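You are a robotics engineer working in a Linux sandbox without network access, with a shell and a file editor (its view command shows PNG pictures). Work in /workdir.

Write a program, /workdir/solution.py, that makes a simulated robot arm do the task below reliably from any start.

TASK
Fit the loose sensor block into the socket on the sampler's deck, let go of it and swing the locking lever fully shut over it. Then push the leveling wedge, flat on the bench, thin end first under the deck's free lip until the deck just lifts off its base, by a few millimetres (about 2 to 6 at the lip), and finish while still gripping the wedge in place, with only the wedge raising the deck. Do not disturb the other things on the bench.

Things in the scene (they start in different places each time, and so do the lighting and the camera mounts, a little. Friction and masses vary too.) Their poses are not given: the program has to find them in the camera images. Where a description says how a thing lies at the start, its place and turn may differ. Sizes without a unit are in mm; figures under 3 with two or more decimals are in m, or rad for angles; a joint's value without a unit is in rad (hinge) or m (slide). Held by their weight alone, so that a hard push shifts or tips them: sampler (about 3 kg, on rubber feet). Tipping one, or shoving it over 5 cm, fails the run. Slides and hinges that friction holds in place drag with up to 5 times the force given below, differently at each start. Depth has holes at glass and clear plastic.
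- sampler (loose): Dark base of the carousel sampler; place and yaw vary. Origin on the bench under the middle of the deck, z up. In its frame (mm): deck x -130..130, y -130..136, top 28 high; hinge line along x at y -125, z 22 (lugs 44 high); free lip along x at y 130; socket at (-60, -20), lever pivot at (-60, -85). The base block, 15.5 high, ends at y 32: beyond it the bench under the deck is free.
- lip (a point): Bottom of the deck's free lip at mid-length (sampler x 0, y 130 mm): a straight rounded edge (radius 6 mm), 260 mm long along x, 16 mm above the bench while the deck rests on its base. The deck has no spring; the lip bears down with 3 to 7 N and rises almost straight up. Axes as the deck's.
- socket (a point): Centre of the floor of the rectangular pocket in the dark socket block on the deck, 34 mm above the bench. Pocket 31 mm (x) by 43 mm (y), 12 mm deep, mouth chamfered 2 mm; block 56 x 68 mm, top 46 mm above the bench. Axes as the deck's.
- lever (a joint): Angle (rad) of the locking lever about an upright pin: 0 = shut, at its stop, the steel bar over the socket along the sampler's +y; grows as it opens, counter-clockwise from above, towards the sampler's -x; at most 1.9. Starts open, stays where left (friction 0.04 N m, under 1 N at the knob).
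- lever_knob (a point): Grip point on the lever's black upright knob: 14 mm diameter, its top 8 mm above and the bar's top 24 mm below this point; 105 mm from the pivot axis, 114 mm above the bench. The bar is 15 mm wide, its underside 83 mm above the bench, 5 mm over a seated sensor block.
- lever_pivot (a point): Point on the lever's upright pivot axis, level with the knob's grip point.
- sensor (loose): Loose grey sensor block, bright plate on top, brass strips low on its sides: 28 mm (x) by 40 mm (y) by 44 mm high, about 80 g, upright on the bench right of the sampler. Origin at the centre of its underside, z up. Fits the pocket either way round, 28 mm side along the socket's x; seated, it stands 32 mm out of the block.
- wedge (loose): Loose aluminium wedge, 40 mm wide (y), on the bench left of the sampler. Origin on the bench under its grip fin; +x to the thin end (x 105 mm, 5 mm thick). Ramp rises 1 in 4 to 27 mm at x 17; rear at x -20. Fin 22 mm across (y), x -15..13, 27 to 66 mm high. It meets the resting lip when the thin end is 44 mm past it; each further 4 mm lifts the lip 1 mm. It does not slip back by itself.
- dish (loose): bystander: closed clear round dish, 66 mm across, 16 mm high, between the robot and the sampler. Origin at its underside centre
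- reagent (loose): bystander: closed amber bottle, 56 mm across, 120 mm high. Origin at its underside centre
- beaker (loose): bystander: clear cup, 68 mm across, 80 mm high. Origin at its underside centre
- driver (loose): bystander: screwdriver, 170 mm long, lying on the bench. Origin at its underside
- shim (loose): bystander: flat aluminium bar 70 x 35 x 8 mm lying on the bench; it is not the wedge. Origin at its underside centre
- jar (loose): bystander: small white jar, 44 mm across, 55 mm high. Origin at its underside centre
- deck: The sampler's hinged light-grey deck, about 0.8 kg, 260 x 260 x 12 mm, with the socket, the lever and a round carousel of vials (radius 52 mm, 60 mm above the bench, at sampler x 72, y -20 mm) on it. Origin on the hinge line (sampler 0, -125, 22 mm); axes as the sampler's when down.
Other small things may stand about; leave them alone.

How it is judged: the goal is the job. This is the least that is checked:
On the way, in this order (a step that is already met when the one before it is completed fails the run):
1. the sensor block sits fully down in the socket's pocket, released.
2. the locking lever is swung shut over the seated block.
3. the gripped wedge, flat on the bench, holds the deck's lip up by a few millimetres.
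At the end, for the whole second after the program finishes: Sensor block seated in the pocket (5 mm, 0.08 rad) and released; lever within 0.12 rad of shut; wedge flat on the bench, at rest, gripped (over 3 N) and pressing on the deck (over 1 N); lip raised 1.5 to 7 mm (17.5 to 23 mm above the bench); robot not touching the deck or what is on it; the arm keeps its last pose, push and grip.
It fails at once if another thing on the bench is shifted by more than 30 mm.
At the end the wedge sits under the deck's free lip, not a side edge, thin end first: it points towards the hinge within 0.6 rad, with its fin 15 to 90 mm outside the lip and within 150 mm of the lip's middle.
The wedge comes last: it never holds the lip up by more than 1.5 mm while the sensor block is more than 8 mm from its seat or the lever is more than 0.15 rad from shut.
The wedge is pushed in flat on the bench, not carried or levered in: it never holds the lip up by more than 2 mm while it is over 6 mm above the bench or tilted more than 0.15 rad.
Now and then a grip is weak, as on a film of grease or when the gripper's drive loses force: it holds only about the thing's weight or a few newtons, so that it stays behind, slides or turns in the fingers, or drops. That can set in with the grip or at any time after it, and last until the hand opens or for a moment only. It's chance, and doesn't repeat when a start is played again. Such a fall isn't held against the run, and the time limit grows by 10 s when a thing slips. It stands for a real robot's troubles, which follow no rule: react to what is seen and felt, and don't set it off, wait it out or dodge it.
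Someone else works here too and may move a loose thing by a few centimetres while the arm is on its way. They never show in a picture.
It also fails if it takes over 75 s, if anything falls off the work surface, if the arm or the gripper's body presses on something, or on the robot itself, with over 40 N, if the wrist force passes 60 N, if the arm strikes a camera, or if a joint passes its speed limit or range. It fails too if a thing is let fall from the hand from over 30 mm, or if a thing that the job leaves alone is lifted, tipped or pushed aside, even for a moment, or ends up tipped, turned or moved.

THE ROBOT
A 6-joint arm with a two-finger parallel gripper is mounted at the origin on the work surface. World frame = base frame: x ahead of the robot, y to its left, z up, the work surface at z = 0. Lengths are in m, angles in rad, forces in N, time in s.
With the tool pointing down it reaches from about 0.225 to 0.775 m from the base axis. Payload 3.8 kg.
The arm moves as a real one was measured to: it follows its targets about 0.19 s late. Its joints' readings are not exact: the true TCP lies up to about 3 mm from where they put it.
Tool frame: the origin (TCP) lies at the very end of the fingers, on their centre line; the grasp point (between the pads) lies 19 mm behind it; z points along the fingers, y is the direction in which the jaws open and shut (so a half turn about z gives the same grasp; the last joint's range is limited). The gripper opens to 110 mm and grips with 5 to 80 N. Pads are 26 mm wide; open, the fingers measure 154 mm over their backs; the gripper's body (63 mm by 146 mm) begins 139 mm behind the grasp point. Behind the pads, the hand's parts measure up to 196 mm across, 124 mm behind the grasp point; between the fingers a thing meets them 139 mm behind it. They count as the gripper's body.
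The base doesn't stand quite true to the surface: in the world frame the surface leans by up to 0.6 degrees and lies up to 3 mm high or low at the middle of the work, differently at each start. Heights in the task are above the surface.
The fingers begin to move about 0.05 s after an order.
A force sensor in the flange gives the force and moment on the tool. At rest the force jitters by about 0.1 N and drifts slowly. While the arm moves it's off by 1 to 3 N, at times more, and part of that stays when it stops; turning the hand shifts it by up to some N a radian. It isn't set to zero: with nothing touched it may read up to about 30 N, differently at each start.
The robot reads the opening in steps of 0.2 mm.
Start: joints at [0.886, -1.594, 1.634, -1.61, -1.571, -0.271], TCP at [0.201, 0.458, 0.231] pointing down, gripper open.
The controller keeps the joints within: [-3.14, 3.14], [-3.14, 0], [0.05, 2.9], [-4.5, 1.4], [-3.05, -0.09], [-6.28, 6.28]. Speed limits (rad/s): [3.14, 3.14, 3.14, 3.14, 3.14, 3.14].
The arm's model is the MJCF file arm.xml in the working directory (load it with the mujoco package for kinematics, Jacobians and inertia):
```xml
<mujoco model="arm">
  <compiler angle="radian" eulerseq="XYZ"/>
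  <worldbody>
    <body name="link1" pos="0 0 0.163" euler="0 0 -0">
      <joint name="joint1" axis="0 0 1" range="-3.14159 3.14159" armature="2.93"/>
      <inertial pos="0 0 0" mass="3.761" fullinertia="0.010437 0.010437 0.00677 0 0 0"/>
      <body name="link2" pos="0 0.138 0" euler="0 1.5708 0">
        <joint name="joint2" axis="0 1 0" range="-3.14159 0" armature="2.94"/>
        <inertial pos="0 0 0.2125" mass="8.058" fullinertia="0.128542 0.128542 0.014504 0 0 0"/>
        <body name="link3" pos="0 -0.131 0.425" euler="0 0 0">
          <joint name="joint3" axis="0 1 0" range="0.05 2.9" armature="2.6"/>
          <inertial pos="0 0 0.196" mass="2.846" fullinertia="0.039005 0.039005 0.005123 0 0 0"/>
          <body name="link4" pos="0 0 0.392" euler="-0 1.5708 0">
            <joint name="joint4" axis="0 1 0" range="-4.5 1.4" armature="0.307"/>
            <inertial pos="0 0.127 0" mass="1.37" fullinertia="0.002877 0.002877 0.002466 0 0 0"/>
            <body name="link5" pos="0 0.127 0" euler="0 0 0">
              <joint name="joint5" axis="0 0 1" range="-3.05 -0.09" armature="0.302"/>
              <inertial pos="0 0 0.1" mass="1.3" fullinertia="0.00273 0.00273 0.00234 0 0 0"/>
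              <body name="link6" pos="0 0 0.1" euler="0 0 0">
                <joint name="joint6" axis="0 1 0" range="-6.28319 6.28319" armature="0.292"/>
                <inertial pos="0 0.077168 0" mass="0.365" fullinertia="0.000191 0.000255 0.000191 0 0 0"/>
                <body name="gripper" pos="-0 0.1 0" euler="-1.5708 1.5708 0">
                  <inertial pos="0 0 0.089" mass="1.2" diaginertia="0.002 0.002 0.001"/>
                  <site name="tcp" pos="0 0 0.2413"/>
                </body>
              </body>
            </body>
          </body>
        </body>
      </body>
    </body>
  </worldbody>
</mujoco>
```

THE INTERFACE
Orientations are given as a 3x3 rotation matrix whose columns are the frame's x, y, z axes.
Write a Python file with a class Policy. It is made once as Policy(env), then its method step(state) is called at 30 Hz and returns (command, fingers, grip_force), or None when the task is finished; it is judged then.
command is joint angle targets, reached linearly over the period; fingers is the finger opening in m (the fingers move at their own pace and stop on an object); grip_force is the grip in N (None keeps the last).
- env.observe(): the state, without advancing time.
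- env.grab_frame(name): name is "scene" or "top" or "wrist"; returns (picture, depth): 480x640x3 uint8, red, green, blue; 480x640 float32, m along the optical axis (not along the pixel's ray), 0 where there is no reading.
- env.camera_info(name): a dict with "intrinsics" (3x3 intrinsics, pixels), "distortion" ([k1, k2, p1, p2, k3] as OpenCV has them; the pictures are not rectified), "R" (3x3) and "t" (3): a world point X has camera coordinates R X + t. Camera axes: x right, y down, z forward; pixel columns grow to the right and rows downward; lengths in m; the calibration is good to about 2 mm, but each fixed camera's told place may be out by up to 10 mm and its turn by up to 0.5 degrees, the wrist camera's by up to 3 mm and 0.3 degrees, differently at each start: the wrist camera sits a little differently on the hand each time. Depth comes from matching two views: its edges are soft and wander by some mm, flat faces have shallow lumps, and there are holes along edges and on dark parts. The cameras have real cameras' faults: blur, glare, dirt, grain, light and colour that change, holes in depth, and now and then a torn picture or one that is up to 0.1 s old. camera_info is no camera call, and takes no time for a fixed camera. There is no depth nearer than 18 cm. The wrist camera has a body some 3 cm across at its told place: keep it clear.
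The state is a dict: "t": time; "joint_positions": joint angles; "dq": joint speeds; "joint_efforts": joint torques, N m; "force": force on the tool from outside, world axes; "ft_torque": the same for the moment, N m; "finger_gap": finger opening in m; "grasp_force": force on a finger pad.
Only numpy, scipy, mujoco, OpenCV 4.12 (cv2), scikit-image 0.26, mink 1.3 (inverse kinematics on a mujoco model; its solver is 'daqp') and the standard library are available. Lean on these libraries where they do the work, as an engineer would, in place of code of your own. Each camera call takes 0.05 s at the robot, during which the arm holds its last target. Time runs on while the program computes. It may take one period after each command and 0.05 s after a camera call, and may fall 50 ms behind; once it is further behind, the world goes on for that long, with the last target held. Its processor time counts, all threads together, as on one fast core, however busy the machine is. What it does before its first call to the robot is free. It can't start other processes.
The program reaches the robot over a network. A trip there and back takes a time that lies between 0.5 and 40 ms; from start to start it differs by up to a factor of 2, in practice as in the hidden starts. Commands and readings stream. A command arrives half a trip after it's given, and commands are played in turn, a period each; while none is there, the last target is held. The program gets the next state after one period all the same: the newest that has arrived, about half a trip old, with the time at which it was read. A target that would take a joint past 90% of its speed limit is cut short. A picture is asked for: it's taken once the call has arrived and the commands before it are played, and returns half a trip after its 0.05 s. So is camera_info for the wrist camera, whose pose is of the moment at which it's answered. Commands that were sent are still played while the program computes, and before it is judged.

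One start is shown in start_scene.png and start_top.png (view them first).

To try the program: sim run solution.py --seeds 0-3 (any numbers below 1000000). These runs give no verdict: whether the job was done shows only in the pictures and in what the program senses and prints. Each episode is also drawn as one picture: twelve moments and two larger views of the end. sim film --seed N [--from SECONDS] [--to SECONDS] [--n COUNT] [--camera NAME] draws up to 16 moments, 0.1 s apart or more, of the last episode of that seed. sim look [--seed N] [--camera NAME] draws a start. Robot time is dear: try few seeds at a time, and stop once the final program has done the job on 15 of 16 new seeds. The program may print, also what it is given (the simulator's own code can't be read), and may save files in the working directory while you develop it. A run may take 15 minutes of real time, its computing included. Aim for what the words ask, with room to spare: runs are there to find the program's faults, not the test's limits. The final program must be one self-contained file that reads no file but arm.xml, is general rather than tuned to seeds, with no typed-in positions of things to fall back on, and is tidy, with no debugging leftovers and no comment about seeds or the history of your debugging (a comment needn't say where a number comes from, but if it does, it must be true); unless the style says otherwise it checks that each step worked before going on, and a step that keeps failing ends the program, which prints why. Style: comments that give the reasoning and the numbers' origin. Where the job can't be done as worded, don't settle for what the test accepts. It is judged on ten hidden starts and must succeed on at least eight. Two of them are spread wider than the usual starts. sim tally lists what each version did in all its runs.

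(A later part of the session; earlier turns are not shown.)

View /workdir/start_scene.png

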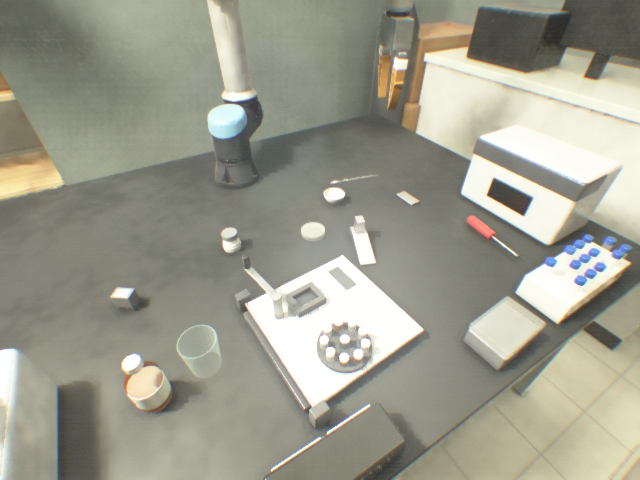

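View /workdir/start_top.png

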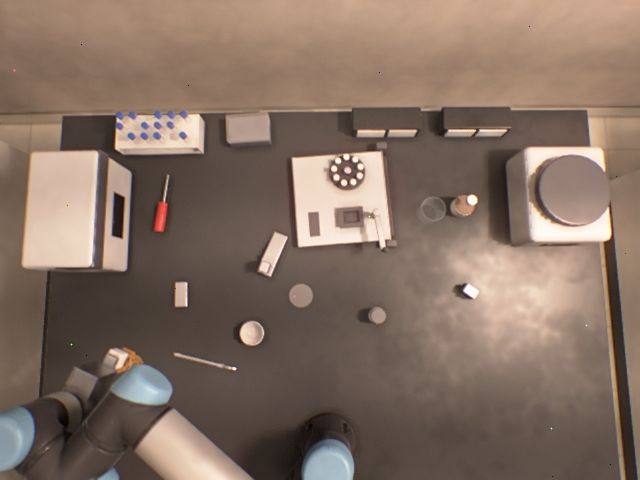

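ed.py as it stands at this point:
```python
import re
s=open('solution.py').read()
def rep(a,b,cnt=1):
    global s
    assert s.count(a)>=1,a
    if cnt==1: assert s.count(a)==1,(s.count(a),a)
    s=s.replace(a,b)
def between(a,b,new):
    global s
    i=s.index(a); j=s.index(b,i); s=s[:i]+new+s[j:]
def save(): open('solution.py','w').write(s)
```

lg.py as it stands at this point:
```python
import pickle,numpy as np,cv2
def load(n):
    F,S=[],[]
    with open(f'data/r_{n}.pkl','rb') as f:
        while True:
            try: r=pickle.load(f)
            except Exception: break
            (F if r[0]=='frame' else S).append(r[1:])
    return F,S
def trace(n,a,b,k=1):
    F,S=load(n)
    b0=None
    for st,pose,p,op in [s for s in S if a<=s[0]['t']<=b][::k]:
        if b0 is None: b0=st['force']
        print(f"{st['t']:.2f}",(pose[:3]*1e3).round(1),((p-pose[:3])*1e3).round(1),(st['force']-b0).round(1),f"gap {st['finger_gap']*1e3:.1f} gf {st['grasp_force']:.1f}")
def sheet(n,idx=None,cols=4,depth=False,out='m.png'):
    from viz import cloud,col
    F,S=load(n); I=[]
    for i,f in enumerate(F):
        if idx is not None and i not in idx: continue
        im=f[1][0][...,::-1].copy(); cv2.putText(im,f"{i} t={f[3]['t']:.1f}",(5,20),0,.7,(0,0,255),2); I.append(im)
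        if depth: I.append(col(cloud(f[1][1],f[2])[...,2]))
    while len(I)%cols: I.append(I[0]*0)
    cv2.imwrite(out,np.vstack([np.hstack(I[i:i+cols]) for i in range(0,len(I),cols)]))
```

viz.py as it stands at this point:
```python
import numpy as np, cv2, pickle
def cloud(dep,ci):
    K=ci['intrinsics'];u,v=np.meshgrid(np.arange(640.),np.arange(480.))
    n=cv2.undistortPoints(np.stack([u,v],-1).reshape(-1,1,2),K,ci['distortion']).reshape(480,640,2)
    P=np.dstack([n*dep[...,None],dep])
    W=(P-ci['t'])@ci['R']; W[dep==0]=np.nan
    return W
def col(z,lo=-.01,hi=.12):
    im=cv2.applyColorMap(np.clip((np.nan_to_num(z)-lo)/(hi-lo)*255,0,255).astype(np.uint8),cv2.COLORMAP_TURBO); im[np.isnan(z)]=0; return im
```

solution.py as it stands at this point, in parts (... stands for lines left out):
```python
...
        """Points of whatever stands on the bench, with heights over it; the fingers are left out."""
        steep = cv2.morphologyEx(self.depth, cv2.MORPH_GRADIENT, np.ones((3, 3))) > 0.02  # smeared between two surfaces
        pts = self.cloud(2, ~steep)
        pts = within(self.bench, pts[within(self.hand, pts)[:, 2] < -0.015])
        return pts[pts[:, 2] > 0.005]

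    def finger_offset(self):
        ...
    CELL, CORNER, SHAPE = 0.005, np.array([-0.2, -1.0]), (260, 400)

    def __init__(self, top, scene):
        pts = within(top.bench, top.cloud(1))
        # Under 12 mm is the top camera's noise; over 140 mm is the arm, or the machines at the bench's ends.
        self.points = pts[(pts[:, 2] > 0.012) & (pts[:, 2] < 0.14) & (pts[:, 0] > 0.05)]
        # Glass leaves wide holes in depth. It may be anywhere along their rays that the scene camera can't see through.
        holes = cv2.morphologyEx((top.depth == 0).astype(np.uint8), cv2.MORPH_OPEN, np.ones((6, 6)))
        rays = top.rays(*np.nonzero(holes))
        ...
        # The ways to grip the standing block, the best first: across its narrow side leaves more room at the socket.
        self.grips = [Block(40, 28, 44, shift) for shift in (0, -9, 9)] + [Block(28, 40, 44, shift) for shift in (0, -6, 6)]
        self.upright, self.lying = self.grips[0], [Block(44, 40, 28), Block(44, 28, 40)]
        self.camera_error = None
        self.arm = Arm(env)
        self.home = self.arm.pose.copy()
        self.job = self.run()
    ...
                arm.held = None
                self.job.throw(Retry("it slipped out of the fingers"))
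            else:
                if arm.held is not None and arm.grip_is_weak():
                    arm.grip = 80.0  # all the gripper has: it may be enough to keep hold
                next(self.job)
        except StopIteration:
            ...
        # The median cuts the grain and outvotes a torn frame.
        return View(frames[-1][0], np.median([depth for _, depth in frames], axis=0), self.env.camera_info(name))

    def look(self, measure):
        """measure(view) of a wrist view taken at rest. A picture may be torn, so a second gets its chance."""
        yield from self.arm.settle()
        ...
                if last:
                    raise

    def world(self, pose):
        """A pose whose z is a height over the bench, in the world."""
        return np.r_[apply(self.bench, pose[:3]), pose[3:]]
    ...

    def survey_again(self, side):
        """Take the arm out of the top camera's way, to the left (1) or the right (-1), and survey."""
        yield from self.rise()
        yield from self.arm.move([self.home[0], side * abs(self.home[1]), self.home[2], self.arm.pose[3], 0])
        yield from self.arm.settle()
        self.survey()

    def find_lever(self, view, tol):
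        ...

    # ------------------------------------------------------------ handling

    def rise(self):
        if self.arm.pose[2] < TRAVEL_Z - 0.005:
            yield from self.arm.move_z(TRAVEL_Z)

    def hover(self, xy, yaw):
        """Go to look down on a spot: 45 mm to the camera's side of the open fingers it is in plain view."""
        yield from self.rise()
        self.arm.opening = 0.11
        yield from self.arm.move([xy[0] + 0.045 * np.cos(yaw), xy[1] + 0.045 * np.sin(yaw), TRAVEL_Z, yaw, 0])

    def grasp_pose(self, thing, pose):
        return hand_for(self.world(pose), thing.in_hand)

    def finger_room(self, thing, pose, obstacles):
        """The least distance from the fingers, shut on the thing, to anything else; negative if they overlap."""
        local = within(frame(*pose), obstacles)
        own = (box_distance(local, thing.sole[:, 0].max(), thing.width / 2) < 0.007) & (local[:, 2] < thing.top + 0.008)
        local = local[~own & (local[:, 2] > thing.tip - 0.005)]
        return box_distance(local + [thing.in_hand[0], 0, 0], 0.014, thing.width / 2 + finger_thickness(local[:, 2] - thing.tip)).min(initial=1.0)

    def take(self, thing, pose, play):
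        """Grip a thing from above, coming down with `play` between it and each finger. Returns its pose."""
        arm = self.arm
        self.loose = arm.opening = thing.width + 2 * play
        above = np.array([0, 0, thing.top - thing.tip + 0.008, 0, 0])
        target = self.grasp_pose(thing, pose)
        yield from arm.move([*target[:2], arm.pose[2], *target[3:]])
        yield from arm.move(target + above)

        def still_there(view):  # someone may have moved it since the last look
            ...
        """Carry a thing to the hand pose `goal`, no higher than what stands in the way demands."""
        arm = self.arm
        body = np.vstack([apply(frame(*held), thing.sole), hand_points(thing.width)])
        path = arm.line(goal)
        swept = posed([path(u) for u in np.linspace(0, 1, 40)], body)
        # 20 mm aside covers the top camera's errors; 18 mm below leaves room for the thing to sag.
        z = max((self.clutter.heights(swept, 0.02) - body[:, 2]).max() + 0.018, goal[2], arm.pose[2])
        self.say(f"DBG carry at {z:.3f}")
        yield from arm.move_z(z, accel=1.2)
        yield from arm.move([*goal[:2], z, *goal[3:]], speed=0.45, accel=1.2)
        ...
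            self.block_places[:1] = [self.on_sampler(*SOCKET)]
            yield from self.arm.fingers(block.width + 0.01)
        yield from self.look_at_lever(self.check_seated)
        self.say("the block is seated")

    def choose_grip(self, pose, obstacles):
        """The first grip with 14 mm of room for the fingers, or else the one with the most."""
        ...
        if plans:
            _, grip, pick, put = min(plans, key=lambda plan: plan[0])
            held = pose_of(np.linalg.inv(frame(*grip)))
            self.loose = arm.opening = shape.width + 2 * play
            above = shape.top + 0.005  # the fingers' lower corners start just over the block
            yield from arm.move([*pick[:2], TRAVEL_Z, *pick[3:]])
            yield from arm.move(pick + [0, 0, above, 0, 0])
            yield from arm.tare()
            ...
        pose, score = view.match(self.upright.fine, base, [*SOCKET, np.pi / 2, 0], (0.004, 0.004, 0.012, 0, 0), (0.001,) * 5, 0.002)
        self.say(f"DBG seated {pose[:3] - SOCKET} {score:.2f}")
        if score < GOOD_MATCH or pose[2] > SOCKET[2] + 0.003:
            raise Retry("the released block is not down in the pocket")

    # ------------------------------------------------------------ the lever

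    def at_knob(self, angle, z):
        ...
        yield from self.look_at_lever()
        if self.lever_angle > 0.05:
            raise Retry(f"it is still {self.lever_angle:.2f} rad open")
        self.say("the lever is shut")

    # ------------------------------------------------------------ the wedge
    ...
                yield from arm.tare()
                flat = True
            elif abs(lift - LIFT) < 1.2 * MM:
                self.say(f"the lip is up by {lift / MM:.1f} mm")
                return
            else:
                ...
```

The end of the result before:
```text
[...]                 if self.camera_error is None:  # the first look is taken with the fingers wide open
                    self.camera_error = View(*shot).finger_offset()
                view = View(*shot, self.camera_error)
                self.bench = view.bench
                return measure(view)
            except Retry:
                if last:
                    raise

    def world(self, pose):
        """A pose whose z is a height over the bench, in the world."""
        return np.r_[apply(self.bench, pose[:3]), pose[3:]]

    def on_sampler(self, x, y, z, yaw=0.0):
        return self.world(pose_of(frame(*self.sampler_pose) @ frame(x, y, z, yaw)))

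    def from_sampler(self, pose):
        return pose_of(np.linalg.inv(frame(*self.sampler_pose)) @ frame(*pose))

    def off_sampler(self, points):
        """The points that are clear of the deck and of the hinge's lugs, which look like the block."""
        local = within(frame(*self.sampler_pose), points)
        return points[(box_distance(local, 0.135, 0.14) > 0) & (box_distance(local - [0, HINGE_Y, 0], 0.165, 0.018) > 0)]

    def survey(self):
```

```bash
cd /workdir; cat > e11.py <<'E'
from ed import *
import ed
between("        pts = within(top.bench, top.cloud(1))\n        # Under 12","        # Glass leaves",'''        # The machines at the bench's ends are 0.2 m high, so anything higher is the arm: leave it and its smeared rim out.
        rows, columns = np.nonzero(top.depth > 0)
        arm = np.zeros(top.depth.shape, np.uint8)
        arm[rows, columns] = top.cloud(1)[:, 2] > 0.225
        pts = within(top.bench, top.cloud(1, cv2.dilate(arm, np.ones((11, 11))) == 0))
        self.points = pts[(pts[:, 2] > 0.012) & (np.hypot(pts[:, 0], pts[:, 1]) > 0.15)]  # under 12 mm is the camera's noise
''')
rep("""        pts = within(self.bench, pts[within(self.hand, pts)[:, 2] < -0.015])
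""","""        local = within(self.hand, pts)
        pts = within(self.bench, pts[(local[:, 2] < -0.015) | (box_distance(local, 0.025, 0.1) > 0)])
""")
between("        return box_distance(local + [thing.in_hand[0]","    def take(self",'''        height = local[:, 2] - thing.tip
        body = height > 0.15  # the gripper's body, 63 by 146 mm, begins 158 mm over the fingertips
        half_x, half_y = np.where(body, 0.032, 0.014), np.where(body, 0.073, thing.width / 2 + finger_thickness(height))
        return box_distance(local + [thing.in_hand[0], 0, 0], half_x, half_y).min(initial=1.0)

''')
rep("from the fingers, shut on the thing, to anything else","from the hand, shut on the thing, to anything else")
between("    def rise(self):","    def grasp_pose",'''    def clear_height(self, body, goal, under):
        """How high the hand must go to `goal` for the points `body` to pass `under` metres over the clutter."""
        path = self.arm.line(goal)
        swept = posed([path(u) for u in np.linspace(0, 1, 40)], body)
        heights = self.clutter.heights(swept, 0.02)  # 20 mm aside covers the top camera's errors
        return (heights - swept[..., 2] + [[path(u)[2]] for u in np.linspace(0, 1, 40)]).max() + under

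    def travel(self, x, y, yaw, opening, pitch=0.0):
        """Take the empty hand up and over to a place, and set its fingers on the way."""
        arm = self.arm
        body = hand_points(max(opening, arm.opening))
        z = max(TRAVEL_Z, self.clear_height(body, [x, y, TRAVEL_Z, yaw, pitch], 0.01))
        if arm.pose[2] < z - 0.005:
            yield from arm.move_z(z)
        arm.opening = opening
        yield from arm.move([x, y, z, yaw, pitch])

    def hover(self, xy, yaw):
        """Go to look down on a spot: 45 mm to the camera's side of the open fingers it is in plain view."""
        yield from self.travel(xy[0] + 0.045 * np.cos(yaw), xy[1] + 0.045 * np.sin(yaw), yaw, 0.11)

''')
rep("""        path = self.arm.line(goal)
        swept = posed([path(u) for u in np.linspace(0, 1, 40)], body)
        heights = self.clutter.heights(swept, 0.02)  # 20 mm aside covers the top camera's errors
        return (heights - swept[..., 2] + [[path(u)[2]] for u in np.linspace(0, 1, 40)]).max() + under
""","""        path = self.arm.line(goal)
        swept = posed([path(u) * [1, 1, 0, 1, 1] for u in np.linspace(0, 1, 40)], body)
        return (self.clutter.heights(swept, 0.02) - swept[..., 2]).max() + under  # 20 mm aside covers the top camera's errors
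""")
between("        path = arm.line(goal)\n        swept","        self.say(f\"DBG carry",'''        z = max(self.clear_height(body, goal, 0.018), goal[2], arm.pose[2])  # 18 mm leaves room for the thing to sag
''')
rep("""        yield from self.rise()
        yield from self.arm.move([self.home[0], side * abs(self.home[1]), self.home[2], self.arm.pose[3], 0])
""","""        yield from self.travel(self.home[0], side * abs(self.home[1]), self.arm.pose[3], 0.04)
        yield from self.arm.move_z(0.25)  # over the height at which Clutter takes things for the arm
""")
rep("""        self.loose = arm.opening = thing.width + 2 * play
""","""        self.loose = thing.width + 2 * play
""")
rep("        yield from arm.move([*target[:2], arm.pose[2], *target[3:]])\n","        arm.opening = self.loose\n        yield from self.travel(*target[:2], target[3], self.loose)\n")
rep("""            self.loose = arm.opening = shape.width + 2 * play
""","""            self.loose = shape.width + 2 * play
""")
rep("yield from arm.move([*pick[:2], TRAVEL_Z, *pick[3:]])","yield from self.travel(*pick[:2], pick[3], self.loose, pick[4])")
rep("""        yield from self.rise()
        self.arm.opening = 0.04
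        yield from self.arm.move(self.at_knob(self.lever_angle, TRAVEL_Z))
""","""        x, y, _, yaw, _ = self.at_knob(self.lever_angle, 0)
        yield from self.travel(x, y, yaw, 0.04)
""")
rep("        arm.opening = self.loose\n        yield from self.travel(*target","        yield from self.travel(*target")
between("    def look(self, measure)","    def world(self",'''    def wrist_view(self, sideways):
        return View(*self.env.grab_frame("wrist"), self.env.camera_info("wrist"), self.arm.hand(), sideways)

    def look(self, measure):
        """measure(view) of a wrist view taken at rest. A picture may be torn, so a second gets its chance."""
        yield from self.arm.settle()
        if self.camera_error is None:  # the first look is taken with the fingers wide open
            self.camera_error = np.median([self.wrist_view(0.0).finger_offset() for _ in range(3)])
        for last in (False, True):
            yield
            try:
                view = self.wrist_view(self.camera_error)
                self.bench = view.bench
                return measure(view)
            except Retry:
                if last:
                    raise

''')
# reports that stay
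rep("""            raise Retry("the released block is not down in the pocket")
""","""            raise Retry("the released block is not down in the pocket")
        self.say(f"the block is seated: its foot is {(pose[2] - SOCKET[2]) / MM:.1f} mm over the pocket's floor")
""")
rep("""        self.say("the block is seated")\n""","")
rep('self.say("the lever is shut")','self.say(f"the lever is shut: {self.lever_angle:.3f} rad")')
rep('''self.say(f"the lip is up by {lift / MM:.1f} mm")''','''self.say(f"the lip is up by {lift / MM:.1f} mm ({by_place / MM:.1f} by the wedge's place); grip {arm.state['grasp_force']:.0f} N")''')
rep("""                if arm.held is not None and arm.grip_is_weak():
""","""                if arm.held is not None and arm.grip_is_weak() and arm.grip < 80:
                    self.say("the grip is weakening: squeezing harder")
""")
rep("""        self.camera_error = None
""","""        self.camera_error = None  # of the wrist camera, across the jaws
        self.bench = self.clutter = self.sampler_pose = self.lever_angle = None  # as last seen
        self.block_places, self.wedge_places = [], []  # where to look for them, the likeliest first
        self.loose = None  # the opening that frees the thing last gripped
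        self.lane = self.rest = None  # where along the lip the wedge goes in; the resting deck's height as measured
""")
save()
open('solution_dbg.py','w').write(ed.s)
ed.s=''.join(l for l in ed.s.splitlines(True) if 'DBG' not in l).replace("the job\n\n\n\nclass","the job\n\nclass")
save()
E
python e11.py; sed -n '/the job$/,$p' solution.py > /tmp/a; head -c 29000 /tmp/a
```

```bash
cd /workdir; tail -c +29001 /tmp/a; cat > t16.py <<'E'
from lg import *
from solution import *
from viz import col
ims=[]
for n in ('369139','150578','360621','723172'):
    F=load(n)[0]; C=Clutter(View(*F[0][1],F[0][2]),View(*F[1][1],F[1][2]))
    x,y=np.meshgrid(np.arange(.9,-.1,-.002),np.arange(.8,-.8,-.002),indexing='ij'); ims.append(col(C.heights(np.dstack([x,y]),0),0,.22))
cv2.imwrite('m.png',np.vstack([np.hstack(ims[:2]),np.hstack(ims[2:])]))
E
python t16.py
```

View /workdir/m.png

```text
# ---------------------------------------------------------------- the job

class Policy:
    def __init__(self, env):
        self.env = env
        self.sampler, self.lip = Sampler(), Lip()
        self.wedge, self.wedge_rear = Wedge(105), Wedge(36)  # pushed home, it is hidden from x = 39 on
        # The ways to grip the standing block, the best first: across its narrow side leaves more room at the socket.
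        self.grips = [Block(40, 28, 44, shift) for shift in (0, -9, 9)] + [Block(28, 40, 44, shift) for shift in (0, -6, 6)]
        self.upright, self.lying = self.grips[0], [Block(44, 40, 28), Block(44, 28, 40)]
        self.camera_error = None  # of the wrist camera, across the jaws
        self.bench = self.clutter = self.sampler_pose = self.lever_angle = None  # as last seen
        self.block_places, self.wedge_places = [], []  # where to look for them, the likeliest first
        self.loose = None  # the opening that frees the thing last gripped
        self.lane = self.rest = None  # where along the lip the wedge goes in; the resting deck's height as measured
        self.arm = Arm(env)
        self.home = self.arm.pose.copy()
        self.job = self.run()

    def step(self, state):
        arm = self.arm
        arm.state = state
        try:
            if arm.dropped():
                # Look for it under the hand first, then where the fingers will have hidden the bench.
                places = self.block_places if isinstance(arm.held, Block) else self.wedge_places
                under = pose_of(arm.hand() @ frame(*arm.held.in_hand)) * [1, 1, 0, 1, 0]
                places[:] = [under, under - [min(0.1, max(np.hypot(*under[:2]) - 0.35, 0)), 0, 0, 0, 0]]
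                arm.held = None
                self.job.throw(Retry("it slipped out of the fingers"))
            else:
                if arm.held is not None and arm.grip_is_weak() and arm.grip < 80:
                    self.say("the grip is weakening: squeezing harder")
                    arm.grip = 80.0  # all the gripper has: it may be enough to keep hold
                next(self.job)
        except StopIteration:
            return None
        except Failure as why:
            self.say(f"giving up: {why}")
            return None
        return arm.q, arm.opening, arm.grip

    def say(self, text):
        print(f"{self.arm.state['t']:5.1f} s  {text}")

    def run(self):
        yield from self.persist("find the things", self.first_look)
        yield from self.persist("seat the block", self.seat_block)
        yield from self.persist("shut the lever", self.shut_lever)
        yield from self.persist("look over the bench at the lip", self.choose_lane)
        yield from self.persist("wedge the deck", self.set_wedge)
        self.say("done")

    def persist(self, name, step, tries=10):
        for _ in range(tries):
            try:
                if self.arm.held is not None:
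                    yield from self.put_down()
                return (yield from step())
            except Retry as why:
                self.say(f"{name}: {why}")
                reason = why
        raise Failure(f"could not {name} in {tries} tries; the last time, {reason}")

    # ------------------------------------------------------------ looking

    def fixed_view(self, name, count):
        frames = [self.env.grab_frame(name) for _ in range(count)]
        # The median cuts the grain and outvotes a torn frame.
        return View(frames[-1][0], np.median([depth for _, depth in frames], axis=0), self.env.camera_info(name))

    def wrist_view(self, sideways):
        return View(*self.env.grab_frame("wrist"), self.env.camera_info("wrist"), self.arm.hand(), sideways)

    def look(self, measure):
        """measure(view) of a wrist view taken at rest. A picture may be torn, so a second gets its chance."""
        yield from self.arm.settle()
        if self.camera_error is None:  # the first look is taken with the fingers wide open
            self.camera_error = np.median([self.wrist_view(0.0).finger_offset() for _ in range(3)])
        for last in (False, True):
            yield
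            try:
                view = self.wrist_view(self.camera_error)
                self.bench = view.bench
                return measure(view)
            except Retry:
                if last:
                    raise

    def world(self, pose):
        """A pose whose z is a height over the bench, in the world."""
        return np.r_[apply(self.bench, pose[:3]), pose[3:]]

    def on_sampler(self, x, y, z, yaw=0.0):
        return self.world(pose_of(frame(*self.sampler_pose) @ frame(x, y, z, yaw)))

    def from_sampler(self, pose):
        return pose_of(np.linalg.inv(frame(*self.sampler_pose)) @ frame(*pose))

    def off_sampler(self, points):
        """The points that are clear of the deck and of the hinge's lugs, which look like the block."""
        local = within(frame(*self.sampler_pose), points)
        return points[(box_distance(local, 0.135, 0.14) > 0) & (box_distance(local - [0, HINGE_Y, 0], 0.165, 0.018) > 0)]

    def survey(self):
        """Find everything roughly, from the fixed cameras."""
        top = self.fixed_view("top", 3)
        self.bench, self.clutter = top.bench, Clutter(top, self.fixed_view("scene", 1))
        pts = self.clutter.points
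        pts = pts[np.abs(np.hypot(pts[:, 0], pts[:, 1]) - 0.52) < 0.32]  # the arm's reach, and a little more
        found = top.search(self.sampler, pts, DECK_TOP, 0.006, 0.012)
        if not found or found[0][1] < GOOD_MATCH:
            raise Retry("the top camera does not show the sampler")
        self.sampler_pose = found[0][0]
        self.lever_angle, _ = self.find_lever(top, 0.008)
        # The thin black knob shows badly in depth, so enter it by its known place.
        knob = apply(frame(*self.sampler_pose) @ frame(*PIVOT, self.lever_angle), [[0, KNOB_RADIUS, 0.122]])
        self.clutter.points = np.vstack([self.clutter.points, knob])
        # From this far the jar looks much like the block, and blur lowers the fin: keep the runners-up too.
        pts = self.off_sampler(pts)
        pts = pts[np.hypot(pts[:, 0], pts[:, 1]) < 0.78]
        self.wedge_places = [pose for pose, _ in top.search(self.wedge, pts, 0.058, 0.014, 0.006, count=2)]
        self.block_places = [pose for pose, _ in top.search(self.upright, pts, 0.043, 0.007, 0.005, count=3)
                             if len(self.off_sampler(pose[None, :3]))]

    def first_look(self):
        yield
        self.survey()

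    def survey_again(self, side):
        """Take the arm out of the top camera's way, to the left (1) or the right (-1), and survey."""
        yield from self.travel(self.home[0], side * abs(self.home[1]), self.arm.pose[3], 0.04)
        yield from self.arm.move_z(0.25)  # over the height at which Clutter takes things for the arm
        yield from self.arm.settle()
        self.survey()

    def find_lever(self, view, tol):
        base = view.bench @ frame(*self.sampler_pose)
        pose, score = view.match(self.sampler.bar, base, [*PIVOT, 0.95, 0], (0, 0, 0, 1.1, 0), (1, 1, 1, 0.01, 1), tol)
        return pose[3], score

    def find_sampler(self, view, part):
        pose, score = view.locate(part, self.sampler_pose, 0.048, 0.15)
        if score < 0.65:  # the fingers hide much of it, and hidden points count half
            raise Retry("the sampler is not where it was")
        self.sampler_pose = pose

    def held_pose(self, view, thing):
        held, score = view.between_jaws(thing)
        if score < 0.6:
            raise Retry("the camera does not show it in the fingers")
        return held

    # ------------------------------------------------------------ handling

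    def clear_height(self, body, goal, under):
        """How high the hand must go to `goal` for the points `body` to pass `under` metres over the clutter."""
        path = self.arm.line(goal)
        swept = posed([path(u) * [1, 1, 0, 1, 1] for u in np.linspace(0, 1, 40)], body)
        return (self.clutter.heights(swept, 0.02) - swept[..., 2]).max() + under  # 20 mm aside covers the top camera's errors

    def travel(self, x, y, yaw, opening, pitch=0.0):
        """Take the empty hand up and over to a place, and set its fingers on the way."""
        arm = self.arm
        body = hand_points(max(opening, arm.opening))
        z = max(TRAVEL_Z, self.clear_height(body, [x, y, TRAVEL_Z, yaw, pitch], 0.01))
        if arm.pose[2] < z - 0.005:
            yield from arm.move_z(z)
        arm.opening = opening
        yield from arm.move([x, y, z, yaw, pitch])

    def hover(self, xy, yaw):
        """Go to look down on a spot: 45 mm to the camera's side of the open fingers it is in plain view."""
        yield from self.travel(xy[0] + 0.045 * np.cos(yaw), xy[1] + 0.045 * np.sin(yaw), yaw, 0.11)

    def grasp_pose(self, thing, pose):
        return hand_for(self.world(pose), thing.in_hand)

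    def finger_room(self, thing, pose, obstacles):
        """The least distance from the hand, shut on the thing, to anything else; negative if they overlap."""
        local = within(frame(*pose), obstacles)
        own = (box_distance(local, thing.sole[:, 0].max(), thing.width / 2) < 0.007) & (local[:, 2] < thing.top + 0.008)
        local = local[~own & (local[:, 2] > thing.tip - 0.005)]
        height = local[:, 2] - thing.tip
        body = height > 0.15  # the gripper's body, 63 by 146 mm, begins 158 mm over the fingertips
        half_x, half_y = np.where(body, 0.032, 0.014), np.where(body, 0.073, thing.width / 2 + finger_thickness(height))
        return box_distance(local + [thing.in_hand[0], 0, 0], half_x, half_y).min(initial=1.0)

    def take(self, thing, pose, play):
        """Grip a thing from above, coming down with `play` between it and each finger. Returns its pose."""
        arm = self.arm
        self.loose = thing.width + 2 * play
        above = np.array([0, 0, thing.top - thing.tip + 0.008, 0, 0])
        target = self.grasp_pose(thing, pose)
        yield from self.travel(*target[:2], target[3], self.loose)
        yield from arm.move(target + above)

        def still_there(view):  # someone may have moved it since the last look
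            seen, score = view.locate(thing, pose, 0.01, 4 * thing.turn_step)
            # Turning the hand turns the camera's error with it, which can make 9 mm.
            if score < GOOD_MATCH or np.linalg.norm(seen[:2] - pose[:2]) > 0.012:
                raise Retry("it is no longer where it was")
            return seen
        seen = yield from self.look(still_there)
        yield from arm.move(self.grasp_pose(thing, seen) + above)
        yield from arm.tare()
        # Slowly until the fingertips are past its top, where they might land on it.
        if ((yield from arm.creep(DOWN, 0.016, 0.03, 6, coast=False))
                or (yield from arm.creep(DOWN, above[2] - 0.016, 0.05, 6))):
            raise Retry("a finger landed on something")
        yield from self.close_on(thing)
        return seen

    def close_on(self, thing):
        arm = self.arm
        arm.grip = thing.grip
        yield from arm.fingers(0.0)
        gap = arm.state["finger_gap"]
        if abs(gap - thing.width) > 0.005:  # the soft pads make it read about 2 mm less
            yield from arm.fingers(self.loose)
            raise Retry(f"the fingers shut on something {gap / MM:.0f} mm wide")
        arm.held = thing

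    def regrip(self, thing, hand_pose):
        """Let go of a thing that stands on the bench, and grip it afresh."""
        yield from self.arm.fingers(self.loose)
        yield from self.arm.move(hand_pose, accel=0.5)
        yield from self.arm.settle()
        yield from self.close_on(thing)

    def put_down(self, distance=0.12):
        """Lower what is held until it stands, and only then let go."""
        yield from self.arm.tare()
        yield from self.arm.creep(DOWN, min(distance, self.arm.pose[2] - self.world(self.arm.pose * [1, 1, 0, 0, 0])[2] - 0.006), 0.015, 3)
        yield from self.arm.fingers(self.loose)

    def lift_off(self, thing):
        """Lift a gripped thing a little and see that it comes along; if not, grip it afresh. Returns its pose in the hand."""
        arm = self.arm
        start = arm.pose.copy()
        for _ in range(3):
            yield from arm.move_z(start[2] + 0.012, accel=0.5)
            held = yield from self.look(lambda view: self.held_pose(view, thing))
            if not arm.grip_is_weak() and held[2] > -thing.tip - 0.004 and abs(held[4]) < 0.08:
                return held
            self.say("the grip is weak: gripping afresh")
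            yield from arm.move(start, accel=0.1)
            yield from arm.settle()
            yield from self.regrip(thing, start)
        raise Retry("it keeps sliding in the fingers")

    def carry(self, thing, held, goal):
        """Carry a thing to the hand pose `goal`, no higher than what stands in the way demands."""
        arm = self.arm
        body = np.vstack([apply(frame(*held), thing.sole), hand_points(thing.width)])
        z = max(self.clear_height(body, goal, 0.018), goal[2], arm.pose[2])  # 18 mm leaves room for the thing to sag
        yield from arm.move_z(z, accel=1.2)
        yield from arm.move([*goal[:2], z, *goal[3:]], speed=0.45, accel=1.2)
        if z > goal[2]:
            yield from arm.move(goal, accel=1.2)

    # ------------------------------------------------------------ the block

    def find_block(self):
        """The block's shape as it rests, its pose, and the points of everything around it."""
        if not self.block_places:
            yield from self.survey_again(1)
        if not self.block_places:
            raise Retry("the top camera does not show the block")
        place = self.block_places.pop(0)
        yield from self.hover(place, -np.pi)

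        def measure(view):
            pts = view.things()
            near = pts[np.hypot(*(pts[:, :2] - place[:2]).T) < 0.25]
            local = within(frame(*self.sampler_pose), near)
            on_bench, on_deck = self.off_sampler(near), near[box_distance(local, 0.13, 0.136) < 0]
            on_socket = near[box_distance(local - SOCKET, 0.028, 0.034) < 0]
            # It starts upright on the bench. After a fall it may rest on any face, on the deck or in the socket too.
            grounds = [(on_bench, 0.0), (on_deck, DECK_TOP), (on_socket, SOCKET[2]), (on_socket, SOCKET[2] + POCKET_DEPTH)]
            found = [(*view.locate(shape, pose, 0.005, 0.16), shape) for shape in [self.upright] + self.lying for points, z in grounds
                     for pose, _ in view.search(shape, points, z + shape.top, 0.003, 0.005, z, count=2)]
            found = [f for f in found if f[0][2] > 0 or len(self.off_sampler(f[0][None, :3]))]
            pose, score, shape = max(found, key=lambda f: f[1], default=(None, 0.0, None))
            # The block scores about 0.9 and other things under 0.8; so may the block, if a finger half hides it.
            aside = score > GOOD_MATCH and np.hypot(*(pose[:2] - place[:2])) > 0.03
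            if score < 0.82 and not aside:
                raise Retry("the wrist camera does not show the block")
            return shape, pose, score, np.vstack([pts, self.clutter.glass(view)])
        shape, pose, score, obstacles = yield from self.look(measure)
        self.block_places.insert(0, pose)
        if score < 0.82:
            raise Retry("something that may be the block needs a closer look")
        self.clutter.forget(self.upright, place)
        return shape, pose.copy(), obstacles

    def seat_block(self):
        shape, pose, obstacles = yield from self.find_block()
        if shape is not self.upright:
            pose = yield from self.upper_end(shape, pose)
            yield from self.stand_up(shape, pose, obstacles)
            raise Retry("it had fallen over; looking at it again")
        if pose[2] != SOCKET[2]:  # unless it has dropped into the pocket
            block, pose, seat_yaw, room = self.choose_grip(pose, obstacles)
            yield from self.take(block, pose, np.clip(room / 2, 0.004, 0.01))
            held = yield from self.lift_off(block)
            yield from self.carry(block, held, self.lookout(block, seat_yaw))
            yield from self.insert(block, seat_yaw)
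            self.block_places[:1] = [self.on_sampler(*SOCKET)]
            yield from self.arm.fingers(block.width + 0.01)
        yield from self.look_at_lever(self.check_seated)

    def choose_grip(self, pose, obstacles):
        """The first grip with 14 mm of room for the fingers, or else the one with the most."""
        options = []
        for block in self.grips:
            across = 0.0 if block.width < 0.03 else np.pi / 2
            seat_yaw = np.pi / 2 - across  # keeps the hand clear of the open lever
            # Of the two half turns, take the one on the way to the turn needed at the socket.
            midway = self.arm.pose[3] + wrap(self.sampler_pose[3] + seat_yaw - self.arm.pose[3]) / 2
            turned = np.r_[pose[:3], midway + wrap(pose[3] + across - midway, np.pi), 0]
            options.append((block, turned, seat_yaw, self.finger_room(block, turned, obstacles)))
        return max(options, key=lambda option: min(option[3], 0.014))

    def upper_end(self, shape, pose):
        """The pose of a lying block, turned so that x points to its top: the brass strips are at the other end."""
        ends = patch(9, 19, -12, 12, 0, 2) * MM
        for side in (1, -1):
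            if shape.width > shape.top:  # a face with strips is uppermost
                strips = ends + [0, 0, shape.top]
                yield from self.hover(pose, self.arm.pose[3])
            else:  # the strips are on its flanks: look from the side
                strips = ends[:, [0, 2, 1]] + [0, side * shape.width / 2, shape.top / 2]
                yaw = self.arm.pose[3] + wrap(pose[3] - self.arm.pose[3], np.pi)
                yield from self.hover(apply(frame(*pose), [0, side * 0.14, 0]), yaw)
            lead = yield from self.look(lambda view: view.warmth(view.bench @ frame(*pose), strips * [-1, 1, 1])
                                        - view.warmth(view.bench @ frame(*pose), strips))
            if abs(lead) > 0.025:
                return pose + [0, 0, 0, 0 if lead > 0 else np.pi, 0]
        raise Retry("the picture does not show which end of the fallen block is its top")

    def tilt_room(self, poses, grip, gap):
        """The hand's poses for a thing at each of `poses`, and its least height over the clutter (-1 out of reach)."""
        hands = np.column_stack([posed(poses, [grip[:3]])[:, 0], poses[:, 3] + grip[3], np.full(len(poses), grip[4])])
        body = posed(hands, hand_points(gap)[hand_points(gap)[:, 2] > 0.03])  # finger_room looks after the tips
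        under = self.clutter.heights(body, 0.01)
        room = np.where(under > 0, body[..., 2] - under, 1.0).min(1)
        # The wrist, 0.34 m up the hand, must stay clear of the arm's own base and within its reach.
        wrist = np.hypot(*posed(hands, [[0, 0, 0.34]])[:, 0, :2].T)
        return hands, np.where((wrist > 0.28) & (wrist < 0.75), room, -1.0)

    def stand_up(self, shape, pose, obstacles):
        """Grip a lying block with the hand leaning towards its top, swing it a quarter turn, and set it on the bench."""
        arm, gap = self.arm, shape.width + 0.024
        self.clutter.forget(shape, pose)
        play = np.clip(self.finger_room(shape, pose, obstacles) / 2, 0.006, 0.012)
        spots = lattice((*pose[:2], 0, 0, 0), (0.24, 0.24, 0, np.pi, 0), (0.03, 0.03, 1, np.pi / 6, 1))
        spots = spots[(self.clutter.heights(spots, 0.06) == 0) & (np.abs(np.hypot(*spots[:, :2].T) - 0.5) < 0.18) & (spots[:, 0] > 0.25)]
        distance = np.hypot(*(spots[:, :2] - pose[:2]).T)
        # The hand's poses on the lying block. Its tips go 15 mm in from the two faces that the block
        # rests on in turn, so that their corners clear the bench.
        grips = [np.array([-0.007, 0, 0.015, yaw, lean * np.cos(yaw)]) for lean in (np.pi / 4, 0.6, 0.45) for yaw in (0, np.pi)]
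        quarter_turn = frame(z=0.022, pitch=-np.pi / 2) @ frame(z=-shape.top / 2)
        plans = []
        for grip in grips:
            (pick,), (room,) = self.tilt_room(pose[None], grip, gap)
            puts, rooms = self.tilt_room(spots, pose_of(quarter_turn @ frame(*grip)), gap)
            # Short ways and small turns are quicker; an even lean keeps the hand's body highest.
            cost = distance + 0.1 * np.abs(wrap(puts[:, 3] - pick[3])) + 0.05 * abs(wrap(pick[3] - arm.pose[3])) - 0.2 * abs(grip[4])
            if room > 0 and (rooms > 0.02).any():
                best = np.where(rooms > 0.02, cost, np.inf).argmin()
                plans.append((cost[best], grip, self.world(pick), puts[best]))

        if plans:
            _, grip, pick, put = min(plans, key=lambda plan: plan[0])
            held = pose_of(np.linalg.inv(frame(*grip)))
            self.loose = shape.width + 2 * play
            above = shape.top + 0.005  # the fingers' lower corners start just over the block
            yield from self.travel(*pick[:2], pick[3], self.loose, pick[4])
            yield from arm.move(pick + [0, 0, above, 0, 0])
            yield from arm.tare()
            if (yield from arm.creep(DOWN, above, 0.03, 6)) and arm.pose[2] > pick[2] + 0.004:
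                raise Retry("a finger landed on something")
            yield from self.close_on(shape)
        else:  # no room to lean the hand here: move the block, as it lies, to where there is
            _, rooms = self.tilt_room(spots, grips[0], gap)
            if not (rooms > 0.02).any():
                raise Failure("there is no room to stand the fallen block up")
            spot = spots[np.where(rooms > 0.02, distance + 0.1 * np.abs(wrap(spots[:, 3] - pose[3])), np.inf).argmin()]
            half_turn = [0, 0, 0, np.pi * (np.cos(pose[3] - arm.pose[3]) < 0), 0]
            yield from self.take(shape, pose + half_turn, play)
            held, put = shape.in_hand, hand_for(spot + half_turn, shape.in_hand)
        yield from self.carry(shape, held, self.world(put) + [0, 0, 0.01, 0, 0])
        self.block_places[:1] = [put]
        yield from self.put_down(0.018)

    def lookout(self, block, seat_yaw):
        """The hand with the block 60 mm short of the socket, which is then in plain view, and 10 mm higher than the carousel."""
        return self.on_sampler(*pose_of(frame(*SOCKET, seat_yaw) @ frame(0.06 - block.in_hand[0], 0, 0.036 + block.tip))[:4])

    def insert(self, block, seat_yaw):
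        """Lower the held block into the pocket, which leaves 1.5 mm all round."""
        arm = self.arm

        def aim(view):
            self.find_sampler(view, self.sampler)
            floor = self.on_sampler(*SOCKET, seat_yaw)
            return floor, hand_for(floor, view.pitch_by_foot(block, self.held_pose(view, block)))

        def drift(view):
            # The last 60 mm go astray by about 1 mm sideways. The socket's flanks still show that; its far end is hidden.
            moved = apply(frame(*view.snap_to_edges(self.sampler, view.bench, self.sampler_pose)), SOCKET) - apply(frame(*self.sampler_pose), SOCKET)
            return np.r_[view.hand[:2, 1] * np.clip(moved @ view.hand[:3, 1], -0.002, 0.002), 0, 0, 0]

        def depth(view):
            held = self.held_pose(view, block)
            return floor[2] + POCKET_DEPTH - (view.hand @ frame(*held))[2, 3], held
        for spread in (0.0015, 0.003):
            floor, seated = yield from self.look(aim)
            start = seated + [0, 0, POCKET_DEPTH + 0.004, 0, 0]
            yield from arm.move([*start[:2], max(arm.pose[2], start[2]), *start[3:]], accel=1.2)
            yield from arm.move(start, accel=1.2)
            start += yield from self.look(drift)
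            # Friction holds the block on the chamfer, so pushing harder is no help: tap at places around the first.
            for x, y in ((0, 0), (-1, 1), (-1, -1), (1, 1), (1, -1)):
                yield from arm.move(start + np.r_[frame(*start)[:2, :2] @ (x * spread, y * spread), 0, 0, 0], accel=1.2)
                yield from arm.tare()
                # At 10 mm/s the arm's lag adds about 10 N to the limit.
                yield from arm.creep(DOWN, POCKET_DEPTH + 0.007, 0.01, 5)
                inside, held = yield from self.look(depth)
                if inside > 0.005:  # well past the chamfer: the pocket holds it upright, and it drops any way that is left
                    return
                self.say("the block stopped on the socket's rim")  # where it would topple if let go
                yield from arm.move_z(start[2], accel=1.2)
                weak = arm.grip_is_weak() or held[2] > 0.003 - block.tip
                if weak:
                    break
            lookout = self.lookout(block, seat_yaw)
            yield from arm.move_z(lookout[2], accel=1.2)
            yield from arm.move(lookout, accel=1.2)
            if weak:
                self.block_places[:1] = [lookout]
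                raise Retry("it has ridden up in a weak grip")  # so it is set down on the deck and gripped afresh
        raise Failure("the block will not go into the socket")

    def check_seated(self, view):
        base = view.bench @ frame(*self.sampler_pose)
        pose, score = view.match(self.upright.fine, base, [*SOCKET, np.pi / 2, 0], (0.004, 0.004, 0.012, 0, 0), (0.001,) * 5, 0.002)
        if score < GOOD_MATCH or pose[2] > SOCKET[2] + 0.003:
            raise Retry("the released block is not down in the pocket")
        self.say(f"the block is seated: its foot is {(pose[2] - SOCKET[2]) / MM:.1f} mm over the pocket's floor")

    # ------------------------------------------------------------ the lever

    def at_knob(self, angle, z):
        """The hand around the knob with its jaws along the knob's travel, the camera over the bar."""
        x, y, _ = apply(frame(*PIVOT, angle), [0, KNOB_RADIUS, 0])
        return self.on_sampler(x, y, z, angle + np.pi / 2)

    def look_at_lever(self, check=None):
        x, y, _, yaw, _ = self.at_knob(self.lever_angle, 0)
        yield from self.travel(x, y, yaw, 0.04)

        def measure(view):
            self.find_sampler(view, self.sampler)
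            angle, score = self.find_lever(view, 0.004)
            if score < GOOD_MATCH:
                raise Retry("the wrist camera does not show the lever")
            self.lever_angle = angle
            if check:
                check(view)
        yield from self.look(measure)

    def shut_lever(self):
        """Cage the knob without squeezing it: then an error in the arc's radius can't drag the sampler."""
        arm = self.arm
        if arm.pose[2] < TRAVEL_Z - 0.02:  # an earlier try ended at the knob
            yield from arm.fingers(0.04)
            yield from self.look_at_lever()
        z = 0.1  # 10 mm over the bar, 22 mm down the knob
        opened, nearly = self.lever_angle, 0.03
        yield from arm.move(self.at_knob(opened, z + 0.03))
        yield from arm.tare()
        if (yield from arm.creep(DOWN, 0.03, 0.04, 6)):
            raise Retry("a finger landed on the knob")
        arm.opening = 0.02
        start = arm.pose[3]

        def swing(u):
            pose = self.at_knob(opened + u * (nearly - opened), z)
            pose[3] = start + u * (nearly - opened)
            return pose
        yield from arm.follow(swing, speed=0.2, limit=18)  # its friction is at most 2 N at the knob
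        # Feel for the stop: the cage's play and the fingers' give leave it some 6 mm further on.
        yield from arm.tare()
        yield from arm.creep(frame(*self.sampler_pose)[:3, 0], 0.018, 0.01, 4)
        yield from arm.fingers(0.04)
        self.lever_angle = 0.0
        yield from self.look_at_lever()
        if self.lever_angle > 0.05:
            raise Retry(f"it is still {self.lever_angle:.2f} rad open")
        self.say(f"the lever is shut: {self.lever_angle:.3f} rad")

    # ------------------------------------------------------------ the wedge

    def choose_lane(self):
        """Choose where along the lip the wedge goes in: in the middle, unless something lies in the way."""
        yield from self.hover(self.on_sampler(0, 0.235, 0), self.sampler_pose[3] + np.pi / 2)

        def measure(view):
            self.find_sampler(view, self.lip)
            self.rest = self.deck_height(view)
            pts = view.things()
            for pose, _ in view.search(self.wedge, self.off_sampler(pts), 0.066, 0.003, 0.005):
                pose, score = view.locate(self.wedge, pose, 0.005, 0.06)
                if score > GOOD_MATCH:
                    self.wedge_places.insert(0, pose)
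            for pose in self.wedge_places[:1]:  # the wedge itself will not be in the way
                pts = pts[box_distance(within(frame(*pose), pts) - [0.0425, 0, 0], 0.0625, 0.02) > 0.015]
            return within(frame(*self.
```

```text
sampler_pose), np.vstack([pts, self.clutter.glass(view)]))
        local = yield from self.look(measure)
        local = local[local[:, 1] > LIP_Y + 0.02]
        lanes = np.arange(-9, 10) * 0.01
        room = np.array([box_distance(local - [x, 0.21, 0], 0.02, 0.065).min(initial=1.0) for x in lanes])
        reach = np.array([np.hypot(*self.on_sampler(x, 0.25, 0)[:2]) for x in lanes])
        best = (np.minimum(room, 0.03) - 0.05 * np.abs(lanes) - 0.3 * np.maximum(reach - 0.73, 0)).argmax()
        self.lane = lanes[best]

    def wedge_part(self, pose):
        """The model of the wedge to match: only its rear if the deck hides its thin end."""
        nose = within(frame(*self.sampler_pose), apply(frame(*pose), [WEDGE_NOSE - 0.015, 0, 0]))
        return self.wedge_rear if box_distance(nose, 0.13, 0.136) < 0 else self.wedge

    def find_wedge(self):
        if not self.wedge_places:
            yield from self.survey_again(-1)
        if not self.wedge_places:
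            raise Retry("the top camera does not show the wedge")
        place = self.wedge_places.pop(0)
        yield from self.hover(place, place[3] + np.pi)

        def measure(view):
            pts = view.things()
            near = self.off_sampler(pts[np.hypot(*(pts[:, :2] - place[:2]).T) < 0.25])
            for part in (self.wedge, self.wedge_rear):
                for pose, _ in view.search(part, near, 0.066, 0.003, 0.005):
                    pose, score = view.locate(part, pose, 0.005, 4 * part.turn_step)
                    if score > 0.76:
                        return pose
            raise Retry("the wrist camera does not show the wedge")
        pose = yield from self.look(measure)
        self.clutter.forget(self.wedge, place)
        self.wedge_places.insert(0, pose)
        return pose

    def deck_height(self, view):
        """Height of the deck's top just behind the lip, over where it should rest, scaled to the lip."""
        y = 0.112
        local = within(view.bench @ frame(*self.sampler_pose), view.cloud(2))
        strip = local[(box_distance(local - [0, y, 0], 0.11, 0.01) < 0) & (np.abs(local[:, 2] - DECK_TOP) < 0.015), 2]
        if len(strip) < 50:
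            raise Retry("the wrist camera does not show the deck")
        return (np.median(strip) - DECK_TOP) * (LIP_Y - HINGE_Y) / (y - HINGE_Y)

    def set_wedge(self):
        pose = yield from self.find_wedge()
        pose = yield from self.take(self.wedge_part(pose), pose, 0.01)
        x, y, _, yaw, _ = self.from_sampler(pose)
        lined_up = abs(wrap(yaw + np.pi / 2)) < 0.15 and abs(x) < 0.1 and 0 < y - LIP_Y < WEDGE_NOSE + 0.03
        if not lined_up:
            yield from self.bring_wedge(pose)
        yield from self.push_wedge()

    def bring_wedge(self, pose):
        """Set the gripped wedge down in its lane, with the thin end 12 mm outside the deck's edge."""
        arm, wedge = self.arm, self.wedge
        # If its thin end lies under the deck, draw it out before lifting it.
        nose, back = np.array([[WEDGE_NOSE, y, 0] for y in (-0.02, 0, 0.02)]), 0.0
        while box_distance(apply(frame(*self.from_sampler(pose)), nose - [back, 0, 0]), 0.13, 0.136).min() < 0.008:
            back += 0.005
        if back:
            yield from arm.creep(-frame(*pose)[:3, 0], back, 0.04, 18)
        held = yield from self.lift_off(wedge)

        def over_lane(held, height):
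            return hand_for(self.on_sampler(self.lane, 0.148 + WEDGE_NOSE, height, -np.pi / 2), held)

        def measure(view):
            self.find_sampler(view, self.lip)
            self.rest = self.deck_height(view)
            return self.held_pose(view, wedge)
        yield from self.carry(wedge, held, over_lane(held, 0.02))
        held = yield from self.look(measure)
        if abs(held[4]) > 0.15:  # it hangs nose down: the bench will turn it back
            held = wedge.in_hand
        yield from arm.move(over_lane(held, 0.005), accel=1.2)
        yield from arm.tare()
        yield from arm.creep(DOWN, 0.01, 0.008, 3)

    def push_wedge(self):
        arm = self.arm

        def measure(view):
            expected = pose_of(view.hand @ frame(*self.wedge.in_hand))
            held = self.held_pose(view, self.wedge_part(expected))
            return held, pose_of(np.linalg.inv(view.bench) @ view.hand @ frame(*held)), self.deck_height(view) - self.rest
        flat = False  # until it has been let go on the bench, only the camera can say
        for _ in range(8):
            held, pose, lift = yield from self.look(measure)
            by_place = (LIP_Y - (self.from_sampler(pose)[1] - WEDGE_NOSE) - WEDGE_MEETS) * WEDGE_SLOPE
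            slipped = arm.grip_is_weak() or abs(held[0]) > 0.008 or abs(held[4]) > 0.06
            if slipped or pose[2] > (3 * MM if flat else 1.2 * MM):
                self.say("the wedge has slipped or is not flat: gripping afresh")
                yield from self.regrip(self.wedge, self.grasp_pose(self.wedge, pose * [1, 1, 0, 1, 0]))
                yield from arm.tare()
                flat = True
            elif abs(lift - LIFT) < 1.2 * MM:
                self.say(f"the lip is up by {lift / MM:.1f} mm ({by_place / MM:.1f} by the wedge's place); grip {arm.state['grasp_force']:.0f} N")
                return
            else:
                # Once the lip is up, its own height is the surest measure of how far there is to go.
                yield from self.slide((LIFT - (lift if lift > 1 * MM else by_place)) / WEDGE_SLOPE)
        raise Retry("the lip will not come to its height")

    def slide(self, distance):
        """Slide the wedge along the bench towards the hinge. Stops early if the grip weakens."""
        arm = self.arm
        direction = -(self.bench @ frame(*self.sampler_pose))[:3, 1] * np.sign(distance)
        left = abs(distance)
        while left > 0 and not arm.grip_is_weak():
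            advance = min(left, (0.04 if left > 0.02 else 0.02) * DT)  # slower while it bears the lip
            ease = np.clip((arm.force()[2] - 6) * 0.01 * MM, 0, 0.1 * MM)  # up a little if it bears down hard
            arm.aim(arm.pose + np.r_[direction * advance + [0, 0, ease], 0, 0])
            left -= advance
            yield
            if np.hypot(*arm.force()[:2]) > 18:  # lifting the lip takes under 10 N
                arm.halt()
                raise Retry("the wedge is stuck")
```

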